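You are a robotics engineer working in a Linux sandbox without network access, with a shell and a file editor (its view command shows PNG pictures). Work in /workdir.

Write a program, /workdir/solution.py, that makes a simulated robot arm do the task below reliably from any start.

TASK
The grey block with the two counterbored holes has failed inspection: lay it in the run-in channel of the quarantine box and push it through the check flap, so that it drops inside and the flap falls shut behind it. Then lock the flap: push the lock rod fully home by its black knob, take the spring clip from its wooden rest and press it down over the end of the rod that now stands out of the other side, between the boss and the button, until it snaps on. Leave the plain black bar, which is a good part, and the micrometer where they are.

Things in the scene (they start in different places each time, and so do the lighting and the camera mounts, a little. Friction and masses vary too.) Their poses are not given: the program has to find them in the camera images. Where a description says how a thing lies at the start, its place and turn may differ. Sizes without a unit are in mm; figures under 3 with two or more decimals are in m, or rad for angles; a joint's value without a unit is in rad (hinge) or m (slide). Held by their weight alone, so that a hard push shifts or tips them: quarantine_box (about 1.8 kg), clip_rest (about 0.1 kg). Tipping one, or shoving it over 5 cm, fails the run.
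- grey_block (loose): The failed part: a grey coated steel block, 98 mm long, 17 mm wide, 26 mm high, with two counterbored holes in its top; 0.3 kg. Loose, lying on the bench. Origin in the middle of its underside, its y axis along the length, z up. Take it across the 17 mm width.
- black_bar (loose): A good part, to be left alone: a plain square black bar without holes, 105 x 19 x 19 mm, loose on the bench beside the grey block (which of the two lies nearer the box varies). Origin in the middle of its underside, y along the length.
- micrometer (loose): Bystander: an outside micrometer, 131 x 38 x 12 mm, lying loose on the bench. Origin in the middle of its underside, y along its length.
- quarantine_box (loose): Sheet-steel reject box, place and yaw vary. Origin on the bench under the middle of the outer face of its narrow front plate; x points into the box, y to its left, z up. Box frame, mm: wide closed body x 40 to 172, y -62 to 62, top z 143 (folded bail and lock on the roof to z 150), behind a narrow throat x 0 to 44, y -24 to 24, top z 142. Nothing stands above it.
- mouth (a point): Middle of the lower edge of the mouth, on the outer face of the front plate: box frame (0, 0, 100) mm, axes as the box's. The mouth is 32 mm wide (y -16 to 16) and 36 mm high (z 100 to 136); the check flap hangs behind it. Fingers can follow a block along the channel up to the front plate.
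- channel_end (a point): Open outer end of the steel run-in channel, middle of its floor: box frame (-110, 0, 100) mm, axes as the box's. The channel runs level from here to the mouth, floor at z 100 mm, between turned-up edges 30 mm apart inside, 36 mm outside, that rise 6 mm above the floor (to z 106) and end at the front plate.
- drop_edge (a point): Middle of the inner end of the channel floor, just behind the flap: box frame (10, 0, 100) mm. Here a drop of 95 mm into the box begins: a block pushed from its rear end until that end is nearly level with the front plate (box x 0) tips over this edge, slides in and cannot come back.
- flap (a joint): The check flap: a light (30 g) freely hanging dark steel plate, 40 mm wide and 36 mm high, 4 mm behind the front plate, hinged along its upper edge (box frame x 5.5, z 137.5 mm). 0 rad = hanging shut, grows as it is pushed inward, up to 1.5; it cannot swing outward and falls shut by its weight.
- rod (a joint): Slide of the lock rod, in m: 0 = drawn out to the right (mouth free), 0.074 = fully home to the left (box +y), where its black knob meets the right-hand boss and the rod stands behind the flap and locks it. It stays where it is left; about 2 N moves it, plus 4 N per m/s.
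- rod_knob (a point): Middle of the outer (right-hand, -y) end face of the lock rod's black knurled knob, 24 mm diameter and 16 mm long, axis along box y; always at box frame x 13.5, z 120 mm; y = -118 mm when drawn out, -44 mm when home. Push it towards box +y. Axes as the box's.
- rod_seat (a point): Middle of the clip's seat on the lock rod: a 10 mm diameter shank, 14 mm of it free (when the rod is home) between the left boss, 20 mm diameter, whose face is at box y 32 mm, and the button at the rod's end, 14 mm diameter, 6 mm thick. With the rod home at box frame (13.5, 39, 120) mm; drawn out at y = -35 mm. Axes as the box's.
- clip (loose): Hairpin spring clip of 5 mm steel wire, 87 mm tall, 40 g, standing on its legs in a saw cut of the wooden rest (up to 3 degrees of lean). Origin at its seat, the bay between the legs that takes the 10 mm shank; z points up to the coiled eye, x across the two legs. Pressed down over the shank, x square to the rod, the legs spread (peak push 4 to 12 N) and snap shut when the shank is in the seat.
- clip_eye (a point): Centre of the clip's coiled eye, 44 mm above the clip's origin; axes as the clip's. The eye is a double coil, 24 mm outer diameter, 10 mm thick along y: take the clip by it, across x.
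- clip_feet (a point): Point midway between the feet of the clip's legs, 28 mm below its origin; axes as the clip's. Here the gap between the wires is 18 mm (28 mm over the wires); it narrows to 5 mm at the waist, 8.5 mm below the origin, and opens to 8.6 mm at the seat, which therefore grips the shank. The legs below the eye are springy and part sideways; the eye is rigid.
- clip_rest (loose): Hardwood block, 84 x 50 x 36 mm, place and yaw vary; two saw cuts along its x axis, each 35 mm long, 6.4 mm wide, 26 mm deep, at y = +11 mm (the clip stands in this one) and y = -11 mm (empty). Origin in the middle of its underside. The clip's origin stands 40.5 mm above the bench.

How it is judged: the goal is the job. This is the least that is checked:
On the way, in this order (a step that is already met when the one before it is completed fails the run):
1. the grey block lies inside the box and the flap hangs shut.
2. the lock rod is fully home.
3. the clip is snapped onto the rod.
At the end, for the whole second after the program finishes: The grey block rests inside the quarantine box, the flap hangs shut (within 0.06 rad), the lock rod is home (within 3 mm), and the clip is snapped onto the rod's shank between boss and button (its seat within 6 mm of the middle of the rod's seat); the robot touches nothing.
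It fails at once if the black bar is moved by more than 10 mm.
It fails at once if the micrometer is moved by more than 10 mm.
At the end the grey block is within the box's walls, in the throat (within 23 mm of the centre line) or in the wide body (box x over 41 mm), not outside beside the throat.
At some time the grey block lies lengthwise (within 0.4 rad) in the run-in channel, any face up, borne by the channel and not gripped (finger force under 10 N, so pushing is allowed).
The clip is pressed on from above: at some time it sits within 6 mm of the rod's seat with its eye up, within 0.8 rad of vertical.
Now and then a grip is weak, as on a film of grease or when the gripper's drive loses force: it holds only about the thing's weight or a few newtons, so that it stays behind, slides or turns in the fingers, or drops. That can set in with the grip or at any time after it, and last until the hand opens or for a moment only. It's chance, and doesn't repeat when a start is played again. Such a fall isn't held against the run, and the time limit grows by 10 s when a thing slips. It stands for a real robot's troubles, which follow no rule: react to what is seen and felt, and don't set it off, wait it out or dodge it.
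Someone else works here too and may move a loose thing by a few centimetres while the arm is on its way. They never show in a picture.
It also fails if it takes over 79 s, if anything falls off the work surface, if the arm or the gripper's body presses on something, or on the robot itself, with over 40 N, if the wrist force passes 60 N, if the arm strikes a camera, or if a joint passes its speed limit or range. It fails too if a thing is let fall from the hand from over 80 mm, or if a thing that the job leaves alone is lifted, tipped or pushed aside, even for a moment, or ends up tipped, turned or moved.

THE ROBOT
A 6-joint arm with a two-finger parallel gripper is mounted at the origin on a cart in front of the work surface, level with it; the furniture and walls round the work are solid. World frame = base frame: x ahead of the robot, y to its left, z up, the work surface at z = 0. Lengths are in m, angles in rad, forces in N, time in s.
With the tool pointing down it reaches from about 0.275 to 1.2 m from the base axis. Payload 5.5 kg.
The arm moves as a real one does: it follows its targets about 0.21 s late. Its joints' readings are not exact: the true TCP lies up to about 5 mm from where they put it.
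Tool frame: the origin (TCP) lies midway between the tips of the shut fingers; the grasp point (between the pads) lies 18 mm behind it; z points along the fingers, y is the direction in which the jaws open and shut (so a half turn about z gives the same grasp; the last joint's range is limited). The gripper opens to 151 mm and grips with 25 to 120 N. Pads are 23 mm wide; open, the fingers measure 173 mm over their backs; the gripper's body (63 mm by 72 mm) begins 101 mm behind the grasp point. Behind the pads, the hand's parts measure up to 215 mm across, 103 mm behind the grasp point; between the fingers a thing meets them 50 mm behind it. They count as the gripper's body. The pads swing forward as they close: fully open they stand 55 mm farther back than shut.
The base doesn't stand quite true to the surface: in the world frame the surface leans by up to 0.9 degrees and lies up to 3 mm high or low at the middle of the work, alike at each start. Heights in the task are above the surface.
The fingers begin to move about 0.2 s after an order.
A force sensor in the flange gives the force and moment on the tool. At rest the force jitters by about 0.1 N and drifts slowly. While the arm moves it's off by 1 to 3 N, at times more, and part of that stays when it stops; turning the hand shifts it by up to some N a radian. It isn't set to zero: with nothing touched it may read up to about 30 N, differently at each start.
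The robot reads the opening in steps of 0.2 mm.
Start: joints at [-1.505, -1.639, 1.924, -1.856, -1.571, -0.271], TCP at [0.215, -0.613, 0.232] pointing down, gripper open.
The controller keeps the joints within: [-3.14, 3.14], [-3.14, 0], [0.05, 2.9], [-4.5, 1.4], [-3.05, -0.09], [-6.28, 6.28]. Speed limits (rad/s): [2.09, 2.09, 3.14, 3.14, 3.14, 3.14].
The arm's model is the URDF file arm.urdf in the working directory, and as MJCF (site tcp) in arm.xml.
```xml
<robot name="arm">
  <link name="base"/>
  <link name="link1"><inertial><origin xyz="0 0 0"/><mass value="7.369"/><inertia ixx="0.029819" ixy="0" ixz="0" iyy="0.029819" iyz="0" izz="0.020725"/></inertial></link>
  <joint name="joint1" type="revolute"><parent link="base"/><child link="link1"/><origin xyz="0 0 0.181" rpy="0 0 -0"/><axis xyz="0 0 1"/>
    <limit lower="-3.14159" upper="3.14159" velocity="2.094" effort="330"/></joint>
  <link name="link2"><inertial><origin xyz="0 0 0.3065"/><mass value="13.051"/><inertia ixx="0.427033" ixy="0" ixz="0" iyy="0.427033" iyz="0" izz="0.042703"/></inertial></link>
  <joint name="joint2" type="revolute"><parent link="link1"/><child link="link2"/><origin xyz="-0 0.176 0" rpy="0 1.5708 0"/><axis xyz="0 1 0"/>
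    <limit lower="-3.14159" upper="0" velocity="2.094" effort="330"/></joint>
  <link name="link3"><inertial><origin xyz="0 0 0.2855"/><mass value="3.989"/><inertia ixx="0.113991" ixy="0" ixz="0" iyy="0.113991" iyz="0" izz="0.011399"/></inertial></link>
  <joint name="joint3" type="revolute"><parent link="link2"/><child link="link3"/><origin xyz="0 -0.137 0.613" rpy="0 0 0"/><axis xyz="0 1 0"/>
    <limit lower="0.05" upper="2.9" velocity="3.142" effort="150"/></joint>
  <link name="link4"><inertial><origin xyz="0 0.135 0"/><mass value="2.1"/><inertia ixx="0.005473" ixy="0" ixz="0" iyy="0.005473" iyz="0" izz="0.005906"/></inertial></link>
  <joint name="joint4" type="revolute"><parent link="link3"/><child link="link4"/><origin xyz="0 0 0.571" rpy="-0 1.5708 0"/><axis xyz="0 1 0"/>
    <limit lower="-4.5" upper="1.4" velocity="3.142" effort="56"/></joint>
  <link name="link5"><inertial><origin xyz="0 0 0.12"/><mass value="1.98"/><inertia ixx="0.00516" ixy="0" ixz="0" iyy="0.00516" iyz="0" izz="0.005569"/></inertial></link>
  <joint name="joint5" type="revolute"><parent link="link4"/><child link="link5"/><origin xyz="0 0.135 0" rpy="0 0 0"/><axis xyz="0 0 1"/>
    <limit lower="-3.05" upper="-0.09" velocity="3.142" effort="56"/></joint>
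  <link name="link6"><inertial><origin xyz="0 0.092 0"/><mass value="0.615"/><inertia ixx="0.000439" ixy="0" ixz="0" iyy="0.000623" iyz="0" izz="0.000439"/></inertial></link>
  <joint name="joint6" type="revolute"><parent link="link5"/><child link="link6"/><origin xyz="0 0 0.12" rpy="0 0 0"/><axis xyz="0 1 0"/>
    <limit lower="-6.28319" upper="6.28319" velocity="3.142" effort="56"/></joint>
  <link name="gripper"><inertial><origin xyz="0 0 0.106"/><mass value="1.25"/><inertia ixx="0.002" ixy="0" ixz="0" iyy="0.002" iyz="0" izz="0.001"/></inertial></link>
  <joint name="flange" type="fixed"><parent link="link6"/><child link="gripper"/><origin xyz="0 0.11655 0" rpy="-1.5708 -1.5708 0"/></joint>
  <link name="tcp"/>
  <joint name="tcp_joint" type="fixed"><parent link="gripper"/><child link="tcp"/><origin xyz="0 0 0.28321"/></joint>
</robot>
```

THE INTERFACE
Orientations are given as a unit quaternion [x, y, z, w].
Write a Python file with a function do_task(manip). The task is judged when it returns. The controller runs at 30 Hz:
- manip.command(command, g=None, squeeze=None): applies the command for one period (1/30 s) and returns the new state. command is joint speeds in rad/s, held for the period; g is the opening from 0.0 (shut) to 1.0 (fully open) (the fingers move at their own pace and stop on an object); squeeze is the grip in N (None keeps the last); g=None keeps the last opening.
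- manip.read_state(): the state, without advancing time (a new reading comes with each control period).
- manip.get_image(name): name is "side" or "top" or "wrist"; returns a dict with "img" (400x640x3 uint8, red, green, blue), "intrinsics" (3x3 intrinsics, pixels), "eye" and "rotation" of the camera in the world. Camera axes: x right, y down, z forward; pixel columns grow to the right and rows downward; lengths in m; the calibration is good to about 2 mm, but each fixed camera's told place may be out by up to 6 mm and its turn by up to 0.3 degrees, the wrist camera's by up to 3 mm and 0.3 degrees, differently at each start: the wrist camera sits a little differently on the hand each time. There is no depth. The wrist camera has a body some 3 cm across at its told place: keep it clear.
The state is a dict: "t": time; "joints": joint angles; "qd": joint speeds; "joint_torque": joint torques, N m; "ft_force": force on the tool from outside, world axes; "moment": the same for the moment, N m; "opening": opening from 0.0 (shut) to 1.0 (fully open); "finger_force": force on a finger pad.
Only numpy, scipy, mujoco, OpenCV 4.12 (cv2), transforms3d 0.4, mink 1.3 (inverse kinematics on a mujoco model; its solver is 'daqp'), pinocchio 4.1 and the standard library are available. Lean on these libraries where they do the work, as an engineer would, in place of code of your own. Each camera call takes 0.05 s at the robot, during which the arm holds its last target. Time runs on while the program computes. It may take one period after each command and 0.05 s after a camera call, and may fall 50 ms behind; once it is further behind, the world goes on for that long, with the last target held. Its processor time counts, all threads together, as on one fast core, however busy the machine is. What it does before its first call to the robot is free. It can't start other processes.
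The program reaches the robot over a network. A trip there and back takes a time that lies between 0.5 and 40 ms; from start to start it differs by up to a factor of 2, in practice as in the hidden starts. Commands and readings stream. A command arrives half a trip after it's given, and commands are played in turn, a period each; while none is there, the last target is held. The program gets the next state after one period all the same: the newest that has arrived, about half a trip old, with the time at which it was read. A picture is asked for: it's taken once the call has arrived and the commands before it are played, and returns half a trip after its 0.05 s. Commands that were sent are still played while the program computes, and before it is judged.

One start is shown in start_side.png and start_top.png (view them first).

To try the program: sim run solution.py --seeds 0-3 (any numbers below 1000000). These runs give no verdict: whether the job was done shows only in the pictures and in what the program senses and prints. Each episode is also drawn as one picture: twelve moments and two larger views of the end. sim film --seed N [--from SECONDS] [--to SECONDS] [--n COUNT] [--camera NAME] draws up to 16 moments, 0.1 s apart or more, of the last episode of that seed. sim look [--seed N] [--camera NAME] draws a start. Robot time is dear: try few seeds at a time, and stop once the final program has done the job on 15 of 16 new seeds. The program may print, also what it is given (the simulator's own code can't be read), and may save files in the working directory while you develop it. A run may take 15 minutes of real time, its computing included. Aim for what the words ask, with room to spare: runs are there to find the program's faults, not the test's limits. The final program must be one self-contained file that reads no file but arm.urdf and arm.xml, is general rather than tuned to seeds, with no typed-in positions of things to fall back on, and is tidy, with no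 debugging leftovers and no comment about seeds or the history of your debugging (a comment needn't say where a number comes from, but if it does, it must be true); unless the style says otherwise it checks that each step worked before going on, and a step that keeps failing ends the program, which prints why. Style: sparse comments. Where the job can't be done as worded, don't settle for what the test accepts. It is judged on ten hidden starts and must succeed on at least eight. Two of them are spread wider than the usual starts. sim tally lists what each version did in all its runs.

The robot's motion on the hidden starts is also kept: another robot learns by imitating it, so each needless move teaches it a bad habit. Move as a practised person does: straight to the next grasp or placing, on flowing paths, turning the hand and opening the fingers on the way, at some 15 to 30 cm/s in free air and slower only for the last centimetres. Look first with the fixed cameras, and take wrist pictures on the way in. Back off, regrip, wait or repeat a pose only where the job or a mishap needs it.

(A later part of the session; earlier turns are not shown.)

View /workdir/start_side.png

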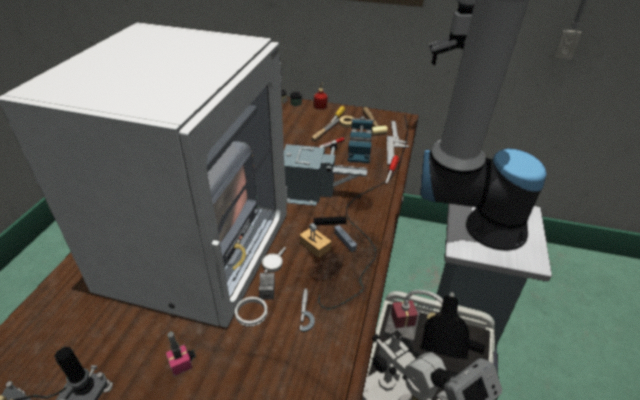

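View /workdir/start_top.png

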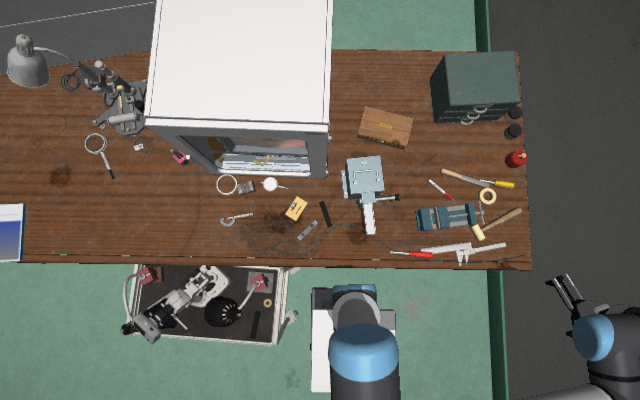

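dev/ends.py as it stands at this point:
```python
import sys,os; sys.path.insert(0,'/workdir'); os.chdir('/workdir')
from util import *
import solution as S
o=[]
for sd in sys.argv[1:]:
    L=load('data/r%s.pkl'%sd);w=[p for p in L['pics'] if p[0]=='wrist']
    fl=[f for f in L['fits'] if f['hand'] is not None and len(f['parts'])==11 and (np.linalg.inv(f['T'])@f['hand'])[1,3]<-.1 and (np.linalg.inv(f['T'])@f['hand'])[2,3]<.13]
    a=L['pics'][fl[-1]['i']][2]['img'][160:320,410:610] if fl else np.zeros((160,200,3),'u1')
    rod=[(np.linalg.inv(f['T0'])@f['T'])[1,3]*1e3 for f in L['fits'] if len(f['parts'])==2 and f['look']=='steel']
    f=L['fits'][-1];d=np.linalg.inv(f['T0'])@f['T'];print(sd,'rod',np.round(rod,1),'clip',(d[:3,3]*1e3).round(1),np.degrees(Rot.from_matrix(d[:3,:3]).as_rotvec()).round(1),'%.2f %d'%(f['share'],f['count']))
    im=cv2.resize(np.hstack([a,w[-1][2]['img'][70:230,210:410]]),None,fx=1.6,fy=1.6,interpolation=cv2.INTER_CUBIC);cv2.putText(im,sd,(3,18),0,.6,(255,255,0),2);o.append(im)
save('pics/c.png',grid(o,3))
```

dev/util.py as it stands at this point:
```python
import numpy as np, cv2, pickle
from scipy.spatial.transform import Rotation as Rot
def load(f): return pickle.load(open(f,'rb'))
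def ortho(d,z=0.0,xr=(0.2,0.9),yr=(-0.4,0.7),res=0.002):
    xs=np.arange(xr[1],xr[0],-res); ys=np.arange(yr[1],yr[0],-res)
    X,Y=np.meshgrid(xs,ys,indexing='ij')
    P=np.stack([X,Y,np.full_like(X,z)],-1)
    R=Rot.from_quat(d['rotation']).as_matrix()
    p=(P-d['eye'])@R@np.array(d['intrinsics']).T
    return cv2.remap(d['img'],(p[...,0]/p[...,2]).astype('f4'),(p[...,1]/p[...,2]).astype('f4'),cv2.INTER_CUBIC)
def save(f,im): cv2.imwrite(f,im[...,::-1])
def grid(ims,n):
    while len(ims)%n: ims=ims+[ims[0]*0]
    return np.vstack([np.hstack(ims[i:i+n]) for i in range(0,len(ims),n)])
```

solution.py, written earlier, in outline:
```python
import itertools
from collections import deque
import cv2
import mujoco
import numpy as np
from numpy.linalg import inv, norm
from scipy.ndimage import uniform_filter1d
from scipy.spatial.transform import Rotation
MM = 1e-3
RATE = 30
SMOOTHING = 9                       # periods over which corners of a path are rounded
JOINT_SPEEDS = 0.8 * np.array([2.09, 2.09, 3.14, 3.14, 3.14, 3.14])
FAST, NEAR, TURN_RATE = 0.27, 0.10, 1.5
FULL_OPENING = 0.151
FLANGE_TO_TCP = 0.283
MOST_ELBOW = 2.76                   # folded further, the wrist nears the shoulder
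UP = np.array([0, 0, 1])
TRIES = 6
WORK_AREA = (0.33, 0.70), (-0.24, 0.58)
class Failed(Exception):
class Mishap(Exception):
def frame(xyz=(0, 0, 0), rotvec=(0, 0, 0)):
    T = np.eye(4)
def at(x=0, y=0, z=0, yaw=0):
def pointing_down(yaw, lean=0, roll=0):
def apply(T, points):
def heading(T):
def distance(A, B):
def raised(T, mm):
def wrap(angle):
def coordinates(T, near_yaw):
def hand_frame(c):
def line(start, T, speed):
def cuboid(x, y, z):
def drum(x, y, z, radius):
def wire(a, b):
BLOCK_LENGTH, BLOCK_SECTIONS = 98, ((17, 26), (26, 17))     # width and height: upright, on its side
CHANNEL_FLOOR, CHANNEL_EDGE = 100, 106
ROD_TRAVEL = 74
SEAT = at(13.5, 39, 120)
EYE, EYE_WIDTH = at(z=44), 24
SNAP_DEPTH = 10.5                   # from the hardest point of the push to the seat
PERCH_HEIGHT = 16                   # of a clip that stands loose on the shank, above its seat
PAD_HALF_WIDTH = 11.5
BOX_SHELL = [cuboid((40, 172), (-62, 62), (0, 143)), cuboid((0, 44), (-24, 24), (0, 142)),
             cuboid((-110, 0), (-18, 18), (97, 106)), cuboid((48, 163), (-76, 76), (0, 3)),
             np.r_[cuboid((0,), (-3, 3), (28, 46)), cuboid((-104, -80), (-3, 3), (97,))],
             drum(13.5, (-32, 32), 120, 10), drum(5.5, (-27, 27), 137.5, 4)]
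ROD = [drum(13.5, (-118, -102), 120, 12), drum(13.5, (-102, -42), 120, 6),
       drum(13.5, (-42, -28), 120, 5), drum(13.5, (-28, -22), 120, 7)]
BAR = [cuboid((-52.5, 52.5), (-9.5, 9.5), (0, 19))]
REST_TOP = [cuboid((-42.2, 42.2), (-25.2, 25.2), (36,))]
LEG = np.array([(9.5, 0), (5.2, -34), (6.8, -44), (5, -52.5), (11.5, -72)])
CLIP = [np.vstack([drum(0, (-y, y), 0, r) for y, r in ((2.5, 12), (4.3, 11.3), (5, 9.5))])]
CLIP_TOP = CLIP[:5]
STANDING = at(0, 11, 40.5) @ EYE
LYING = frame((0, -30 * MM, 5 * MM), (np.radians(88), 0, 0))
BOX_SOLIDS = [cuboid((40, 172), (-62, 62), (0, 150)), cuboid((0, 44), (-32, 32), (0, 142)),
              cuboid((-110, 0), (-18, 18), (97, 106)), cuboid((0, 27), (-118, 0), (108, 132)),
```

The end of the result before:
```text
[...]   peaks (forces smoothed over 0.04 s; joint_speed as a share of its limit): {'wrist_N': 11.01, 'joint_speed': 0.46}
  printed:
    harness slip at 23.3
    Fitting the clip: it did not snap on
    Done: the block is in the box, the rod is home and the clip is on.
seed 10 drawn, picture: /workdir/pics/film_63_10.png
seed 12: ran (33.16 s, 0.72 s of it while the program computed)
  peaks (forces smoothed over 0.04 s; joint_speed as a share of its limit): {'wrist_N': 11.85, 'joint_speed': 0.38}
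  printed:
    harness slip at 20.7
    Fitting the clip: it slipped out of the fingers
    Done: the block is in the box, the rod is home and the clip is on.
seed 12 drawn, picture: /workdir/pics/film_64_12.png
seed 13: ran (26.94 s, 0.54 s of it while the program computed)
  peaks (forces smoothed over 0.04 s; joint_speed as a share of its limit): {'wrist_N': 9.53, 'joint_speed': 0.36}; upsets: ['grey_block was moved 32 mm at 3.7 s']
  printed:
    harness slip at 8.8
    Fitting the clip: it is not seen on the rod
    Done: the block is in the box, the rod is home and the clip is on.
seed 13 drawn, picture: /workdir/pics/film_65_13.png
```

```bash
cd /workdir/dev && python3 ends.py 10 12 13; python3 show.py 10 q; cp ../pics/b.png ../pics/b10.png; python3 show.py 13 a; grep -n "fit.count >= 15" ../solution.py
```

View /workdir/pics/c.png

View /workdir/pics/a.png

View /workdir/pics/b10.png

```text
10 rod [-0.2] clip [-0.2 -0.4  0.5] [-2.5  0.   0. ] 0.76 66
12 rod [-0.] clip [-0.1 -0.6  0.3] [-2.3 -0.2 -0. ] 0.78 63
13 rod [-0.1] clip [0.1 0.1 0.1] [-0.9 -0.3 -0.3] 0.52 50
0 0.0 dark 2 0.95 165 [ -0.4   1.4 -56.2] [ 0.1  0.  -0. ] 
2 2.8 steel 11 0.51 74 [ 582.3 -111.6   -2.5] [-4.8  0.3  0.2] 
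2 2.8 steel 11 0.54 75 [ 581.9 -111.8   -2.1] [-4.8  0.3  0.2] 
2 2.8 steel 11 0.24 47 [ 595.7 -109.7   -0.2] [3.8 0.  0. ] 
2 2.8 grey 1 0.73 29 [547.6 208.1  -0.9] [21.  0.  0.] 
2 2.8 grey 1 0.76 30 [547.5 207.6  -0.4] [20.9  0.   0. ] 
2 2.8 grey 1 0.73 29 [548.1 204.8   0.5] [16.7 -0.1 -0. ] 
3 4.1 steel 11 0.68 161 [ 582.2 -111.2   -2.8] [-6.2  0.3  0.6] 
3 4.1 steel 11 0.68 163 [ 582.4 -111.2   -3.1] [-6.3  0.6  0.7] 
3 4.1 steel 11 0.65 163 [ 574.  -110.1   -1.5] [-5.3 -0.3 -0.1] 
3 4.1 grey 1 0.02 54 [551.5 206.2  -0.1] [20.8  0.   0. ] 
3 4.1 grey 1 0.92 73 [530.2 183.8  -0.4] [20.8  0.   0.1] 
3 4.1 grey 1 0.69 77 [521.5 180.5  -0.1] [20.7 -0.   0.1] 
4 4.2 steel 11 0.79 139 [ 582.1 -109.8   -3.4] [-6.9  0.4  0.6] 
4 4.2 black 1 0.92 88 [509.7 106.4  -0.4] [15.  -0.   0.1] 
4 4.2 grey 1 0.95 73 [530.1 184.1  -0.5] [20.7  0.   0.1] 
5 4.9 steel 11 0.82 81 [ 583.  -111.3   -3.1] [-5.7  0.5  0.5] 
5 4.9 black 1 0.91 99 [509.6 106.5  -0.6] [15.  -0.   0.1] 
5 4.9 grey 1 0.96 87 [530.1 184.   -0.3] [20.8  0.   0.2] 
6 5.1 steel 11 0.88 44 [ 583.1 -111.3   -3.1] [-5.8  0.5  0.5] 
6 5.1 black 1 0.93 110 [509.8 106.4  -0.8] [15.  -0.1  0.1] 
6 5.1 grey 1 0.96 96 [530.2 184.   -0.3] [20.8  0.1  0.2] 
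7 5.5 steel 11 0.00 0 [ 583.1 -111.3   -3.1] [-5.8  0.5  0.5] 
7 5.5 steel 11 0.00 0 [ 611.1 -181.3   -3.1] [4.6 0.  0. ] 
7 5.5 steel 11 0.00 0 [ 562.1 -181.3   -3.1] [4.6 0.  0. ] 
7 5.5 black 1 0.93 124 [510.1 106.4  -1. ] [15.1 -0.2  0.1] 
7 5.5 grey 1 0.96 107 [530.4 184.   -0.4] [20.7  0.1  0.2] 
8 7.7 steel 11 0.80 159 [ 583.3 -110.9   -3.5] [-6.6  0.5  0.4] 
8 7.7 grey 1 0.87 35 [526.  102.4  94.7] [13.3  1.   0.3] inhand [-0.1  0.   9.2] [-180.    -0.8 -180. ]
9 8.5 steel 11 0.46 182 [ 582.3 -110.1   -3.2] [-4.8  0.4  0.3] 
9 8.5 steel 11 0.47 179 [ 583.1 -110.6   -3.9] [-4.5 -0.1  0.2] 
9 8.5 steel 11 0.52 172 [ 587.9 -112.1   -8. ] [-5.2  0.2  0.9] 
9 8.5 grey 1 0.92 48 [517.5 -38.2 129.9] [-0.1  0.7  0.3] inhand [-0.3 -0.1 10.4] [180.   -0.8 180. ]
10 13.3 steel 11 0.76 229 [ 581.9 -111.5   -1.7] [-5.4  0.1  0.3] 
11 15.3 steel 11 0.76 263 [ 582.7 -110.5   -1.7] [-5.5  0.2  0.2] 
11 15.3 steel 2 0.88 44 [589.7 -36.9  -1.5] [-5.5  0.2  0.2] 
12 17.6 timber 1 0.78 54 [465.8 277.3   0.1] [-24.5   0.    0. ] 
12 17.6 steel 5 0.79 35 [472.  286.6  84.7] [-24.5  -0.   -0.3] 
13 17.9 timber 1 0.81 81 [465.7 277.4   0.2] [-24.6   0.    0. ] 
13 17.9 steel 5 0.81 71 [471.9 286.7  84.7] [-24.6   0.2  -2.1] 
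14 18.3 timber 1 0.80 92 [465.7 277.6   0.2] [-24.7   0.1   0. ] 
14 18.3 steel 5 0.90 77 [471.9 286.8  84.7] [-24.7   0.6  -1.9] 
15 21.2 steel 11 0.90 115 [ 581.6 -109.8   -1.7] [-6.3  0.2  0.3] 
15 21.2 steel 9 0.93 96 [571.   62.5 201.2] [-10.6  -0.1   1.4] inhand [  0.3   0.  -11.6] [-90.   -0.2 179.9]
16 21.6 steel 11 0.78 288 [ 582.3 -110.3   -1.5] [-5.6  0.1  0.2] 
16 21.6 steel 9 0.93 96 [599.4 -15.5 220.3] [-6.4 -0.1  1.6] inhand [  0.5   0.1 -12.1] [-90.1  -0.2 179.9]
17 21.8 steel 11 0.78 432 [ 582.1 -111.    -1.1] [-5.7  0.1 -0.1] 
17 21.8 steel 9 0.88 96 [601.5 -52.3 219.4] [-5.9 -0.   0.9] inhand [  0.7   0.1 -12.4] [-90.2  -0.2 179.9]
18 24.7 steel 11 0.82 342 [ 582.2 -111.    -1.2] [-5.8  0.1 -0.2] 
18 24.7 steel 5 0.48 61 [599.8 -73.2 118.6] [-5.9 -0.  -1.5] 
18 24.7 steel 5 0.47 60 [599.9 -73.1 118.8] [-5.8 -0.2 -1.2] 
18 24.7 steel 5 0.12 48 [600.  -72.8 118.6] [-5.4 -9.7 -0.1] 
18 24.7 steel 5 0.02 50 [600.3 -72.5 118.3] [ -5.5 -32.   -0.2] 
18 24.7 steel 5 0.49 64 [599.9 -73.  118.6] [-6.1 -0.1 -1.2] 
18 24.7 steel 5 0.39 47 [599.8 -72.8 118.5] [-6.6 -0.5 -0.7] 
18 24.7 steel 5 0.00 23 [599.8 -73.2 118.7] [-5.8  0.1 14.1] 
18 24.7 steel 5 0.21 30 [599.9 -73.  118.7] [-6.  -6.9 14.6] 
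18 24.7 steel 5 0.03 34 [600.  -73.5 118.4] [ -8.3 -20.8  14.8] 
18 24.7 steel 5 0.02 42 [600.1 -73.5 118.3] [-10.1 -32.1  15.7] 
18 24.7 steel 5 0.00 16 [599.8 -73.2 118.6] [-4.4 11.4 14.3] 
18 24.7 steel 5 0.00 15 [599.8 -73.2 118.6] [-2.8 22.8 14.9] 
18 24.7 steel 5 0.45 61 [599.5 -75.4 118.5] [-5.4  0.1 -4.1] 
18 24.7 steel 5 0.03 71 [600.  -73.2 118.7] [ -4.9  -9.3 -14.7] 
18 24.7 steel 5 0.03 57 [600.  -73.4 118.4] [ -3.2 -20.9 -15.2] 
18 24.7 steel 5 0.02 60 [600.  -73.6 118.4] [ -1.8 -30.9 -15.9] 
18 24.7 steel 5 0.14 69 [599.9 -73.3 118.8] [ -5.8   6.2 -15.8] 
18 24.7 steel 5 0.12 64 [599.9 -72.5 118.6] [ -5.2  11.  -15.3] 
18 24.7 steel 5 0.21 15 [599.8 -73.3 118.6] [-5.2  1.2 29.2] 
18 24.7 steel 5 0.06 32 [599.9 -73.  118.6] [ -8.1 -10.1  28.7] 
18 24.7 steel 5 0.02 39 [600.  -72.4 118.7] [-10.3 -19.7  29.5] 
18 24.7 steel 5 0.02 39 [600.  -73.4 118.5] [-15.1 -32.1  32. ] 
18 24.7 steel 5 0.26 15 [599.9 -73.1 118.6] [-7.7  3.  28.9] 
18 24.7 steel 5 0.26 15 [599.4 -74.8 117.8] [-4.1 16.2 30.8] 
18 24.7 steel 5 0.07 92 [599.8 -73.9 118.9] [-10.    7.7 -28.7] 
18 24.7 steel 5 0.04 86 [599.9 -73.7 118.5] [ -2.8 -11.  -29.2] 
18 24.7 steel 5 0.03 72 [600.  -72.3 118.4] [  0.9 -22.5 -30.6] 
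18 24.7 steel 5 0.03 65 [600.5 -73.7 118. ] [  0.7 -27.9 -30.8] 
18 24.7 steel 5 0.10 89 [599.7 -73.8 118.7] [ -8.    9.8 -28.9] 
18 24.7 steel 5 0.08 88 [599.8 -73.5 118.6] [ -6.5  13.4 -29.5] 
19 25.4 steel 11 0.81 308 [ 582.1 -111.3   -1.4] [-5.7  0.1 -0.2] 
19 25.4 steel 5 0.53 51 [599.8 -73.2 118.5] [-5.8 -0.2 -1.2] 
20 25.4 steel 11 0.81 306 [ 582.1 -111.3   -1.3] [-5.8  0.1 -0.3] 
20 25.4 steel 5 0.52 50 [599.8 -73.2 118.6] [-6.  -0.2 -1.2] 
1156:        return any(fit.share > 0.5 and fit.count >= 15 and distance(fit.pose, seat) < 5 * MM for fit in fits)
```

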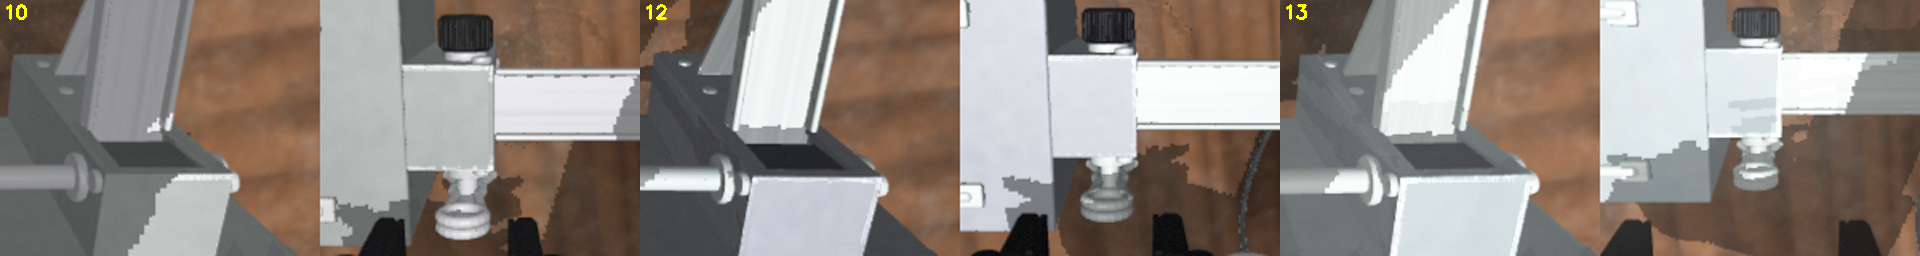

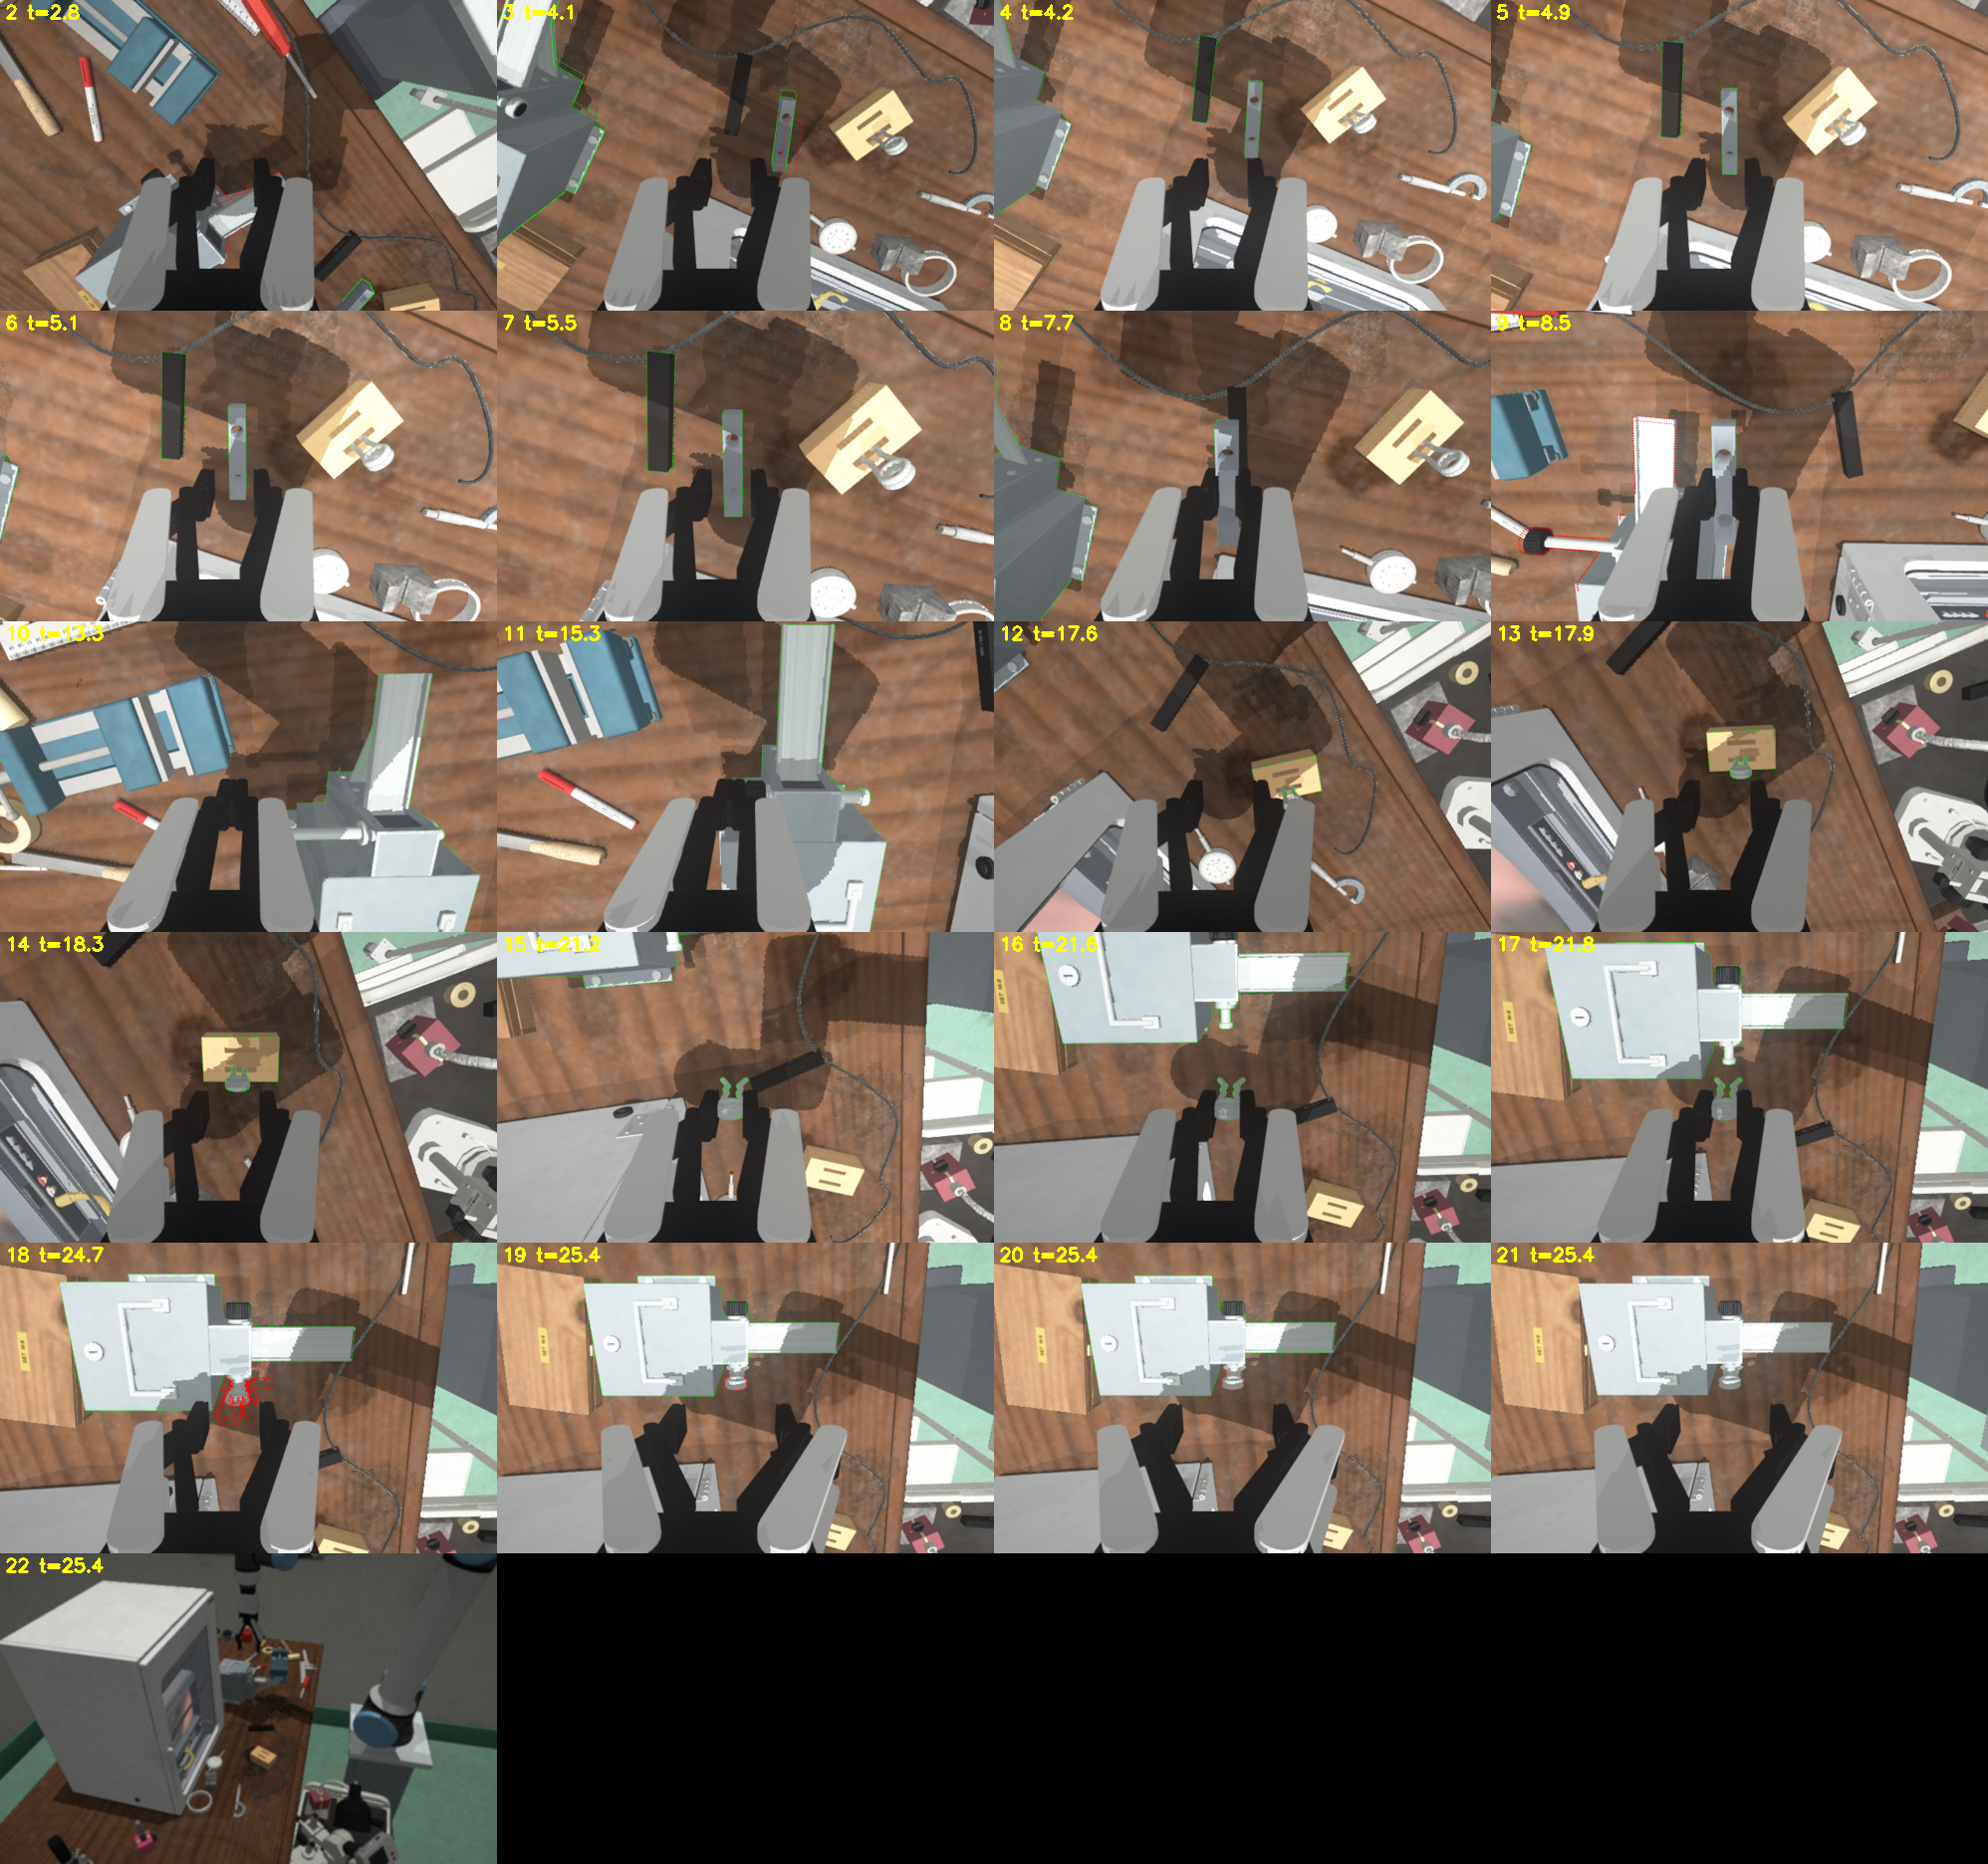

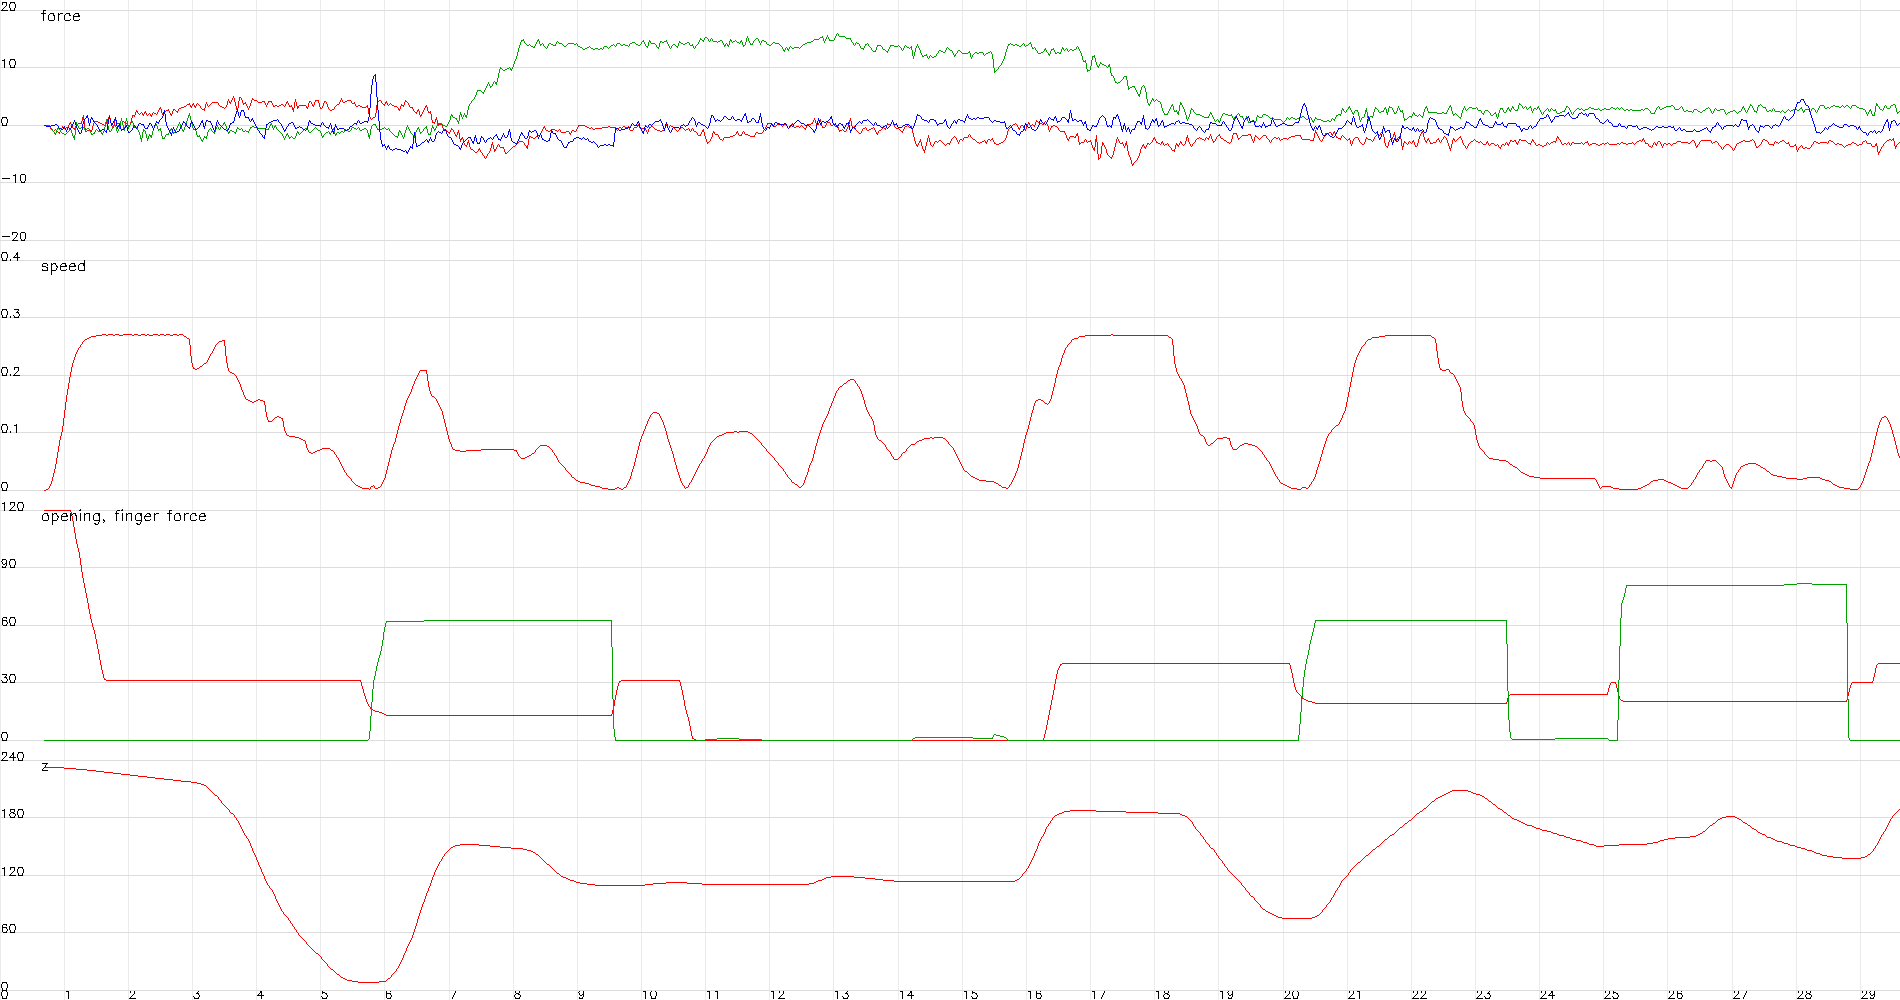

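```bash
cd /workdir/dev && cat show.py | head -50; python3 - <<'E'
import sys,os; sys.path.insert(0,'/workdir'); os.chdir('/workdir');sys.path.insert(0,'dev')
from util import *
import solution as S, time,glob
for fn in sorted(glob.glob('data/r*.pkl')):
    L=load(fn)
    fs=[f for f in L['fits'] if len(f['parts'])==5 and f['look']=='steel' and f['parts'][0][:,2].mean()>.03]
    if not fs: continue
    i=fs[0]['i'];f=fs[0]
    d=L['pics'][i][2];v=S.View(d['img'],d['intrinsics'],f['cam']);v.hand=f['hand'];v.hidden=np.unpackbits(f['hid']).reshape(400,640)
    seat=f['T0'];o=[]
    for parts in (S.CLIP_TOP,S.CLIP):
        parts=[S.apply(S.EYE,p) for p in parts]
        F=max((S.Fit(v,parts,S.steel,seat@S.frame(rotvec=(tip,sw,0)),S.spread(.5,2,1.5,4,10,2),spacing=2) for tip in (0,.5) for sw in (0,-.2,-.4)),key=lambda F:F.share)
        o.append('%.2f/%d/%.1f'%(F.share,F.count,S.distance(F.pose,seat)*1e3))
    print(fn,*o)
L=load('data/r13.pkl');out=[]
for i,sl in ((18,np.s_[130:250,240:380]),(9,np.s_[120:360,130:410])):
    f=[f for f in L['fits'] if f['i']==i and len(f['parts'])==(5 if i==18 else 11)][0]
    d=L['pics'][i][2];v=S.View(d['img'],d['intrinsics'],f['cam']);v.hidden=np.unpackbits(f['hid']).reshape(400,640)
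    p,n=S.outline(v,f['parts'],f['T'],2);uv=v.project(S.apply(f['T'],p));off,fd=S.find_edges(v,uv,n,3,S.steel)
    k=6 if i==18 else 3
    im=cv2.resize(d['img'][sl],None,fx=k,fy=k,interpolation=cv2.INTER_CUBIC)
    for q,a,b in zip(uv,off,fd): cv2.circle(im,(int((q[0]-sl[1].start+.5)*k),int((q[1]-sl[0].start+.5)*k)),2,(0,255,0) if b and abs(a)<1.3 else (255,255,0) if b else (255,0,0),-1)
    out.append(im)
save('pics/a.png',np.hstack(out))
E
```

View /workdir/pics/a.png

```text
import sys,os; sys.path.insert(0,'/workdir'); os.chdir('/workdir')
from util import *
import solution as S, mujoco
np.set_printoptions(precision=1,suppress=True,linewidth=200)
L=load('data/r%s.pkl'%sys.argv[1]);mode=sys.argv[2] if len(sys.argv)>2 else 'all'
M=mujoco.MjModel.from_xml_path('arm.xml');D=mujoco.MjData(M)
def fk(q):
    D.qpos[:]=q;mujoco.mj_kinematics(M,D);T=np.eye(4);T[:3,:3]=D.site_xmat[0].reshape(3,3);T[:3,3]=D.site_xpos[0];return T
def eul(T): return np.degrees(Rot.from_matrix(T[:3,:3]).as_euler('ZYX'))
ims=[]
for i,(n,t,d) in enumerate(L['pics']):
    k=2;im=cv2.resize(d['img'],None,fx=k,fy=k,interpolation=cv2.INTER_CUBIC)
    for f in L['fits']:
        if f['i']!=i: continue
        v=S.View(d['img'],d['intrinsics'],f['cam']);v.hidden=np.unpackbits(f['hid']).reshape(400,640)
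        p,nn=S.outline(v,f['parts'],f['T'],3)
        for u in v.project(S.apply(f['T'],p)): cv2.circle(im,tuple(((u+.5)*k).astype(int)),1,(0,255,0) if f['share']>.6 else (255,0,0),-1)
        if n=='wrist' and 'q' not in mode:
            ex='' if f['hand'] is None else 'inhand %s %s'%((np.linalg.inv(f['hand'])@f['T'])[:3,3]*1e3,eul(np.linalg.inv(f['hand'])@f['T']))
            print(i,'%.1f'%t,f['look'],len(f['parts']),'%.2f'%f['share'],f['count'],f['T'][:3,3]*1e3,eul(f['T']),ex if f['hand'] is not None and np.linalg.norm(f['hand'][:3,3]-f['T'][:3,3])<.05 else '')
    ims.append(im)
sel=[int(a) for a in sys.argv[3].split(',')] if len(sys.argv)>3 else range(2,len(ims))
if 'z' in mode: out=[cv2.resize(ims[i][280:600,440:760],None,fx=2,fy=2) for i in sel];nc=3
elif len(sel)<=6: out=[cv2.resize(ims[i],None,fx=.75,fy=.75,interpolation=cv2.INTER_AREA) for i in sel];nc=2
else: out=[cv2.resize(ims[i],None,fx=.39,fy=.39,interpolation=cv2.INTER_AREA) for i in sel];nc=4
for o,i in zip(out,sel): cv2.putText(o,'%d t=%.1f'%(i,L['pics'][i][1]),(5,18),0,.6,(255,255,0),2)
save('pics/a.png',grid(out,nc))
t=np.array([s[2]['t'] for s in L['steps']]);H=np.array([fk(s[2]['joints']) for s in L['steps']]);F=np.array([s[2]['ft_force'] for s in L['steps']])
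b=H[0,:3,:3].T@F[0];F=F-H[:,:3,:3]@b;o=np.array([s[2]['opening'] for s in L['steps']])*151;ff=np.array([s[2]['finger_force'] for s in L['steps']])
sp=np.r_[0,np.linalg.norm(np.diff(H[:,:3,3],axis=0),axis=1)/np.diff(t).clip(.01)]
W=1900;P=np.full((1000,W,3),255,'u1')
def pl(row,ys,lo,hi,name):
    for g in np.linspace(lo,hi,5):
        y=int(row*250+240-(g-lo)/(hi-lo)*230);cv2.line(P,(0,y),(W,y),(220,220,220));cv2.putText(P,'%g'%g,(0,y),0,.4,(0,0,0))
    for y,c in zip(ys,((255,0,0),(0,160,0),(0,0,255))): cv2.polylines(P,[np.c_[t/t[-1]*W,row*250+240-(np.clip(y,lo,hi)-lo)/(hi-lo)*230].astype('i4')],False,c)
    cv2.putText(P,name,(40,row*250+20),0,.5,(0,0,0))
for s in range(int(t[-1])+1): cv2.line(P,(int(s/t[-1]*W),0),(int(s/t[-1]*W),1000),(235,235,235));cv2.putText(P,str(s),(int(s/t[-1]*W),998),0,.4,(0,0,0))
pl(0,F.T,-20,20,'force');pl(1,[sp],0,.4,'speed');pl(2,[o,ff],0,120,'opening, finger force');pl(3,[H[:,2,3]*1e3],0,240,'z')
save('pics/b.png',P)
data/r1.pkl 0.75/59/0.3 0.64/66/0.8
data/r10.pkl 0.77/66/0.6 0.85/74/1.5
data/r11.pkl 0.80/57/1.0 0.84/64/0.5
data/r12.pkl 0.82/61/0.6 0.82/72/1.5
data/r13.pkl 0.48/61/0.0 0.47/70/0.9
data/r16.pkl 0.86/59/0.4 0.82/68/1.1
data/r2.pkl 0.80/61/0.8 0.87/66/1.0
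data/r21.pkl 0.82/29/0.2 0.82/30/0.4
data/r26.pkl 0.83/32/0.3 0.85/43/0.5
data/r3.pkl 0.79/63/0.7 0.84/71/1.5
data/r35.pkl 0.83/60/0.4 0.84/65/1.5
data/r4.pkl 0.84/46/0.3 0.85/50/0.5
data/r5.pkl 0.82/61/1.0 0.86/66/1.6
data/r6.pkl 0.83/60/0.3 0.89/72/1.7
data/r7.pkl 0.83/62/0.5 0.88/71/1.5
data/r8.pkl 0.86/60/0.7 0.91/70/0.8
data/r9.pkl 0.73/18/1.4 0.82/34/2.0
```

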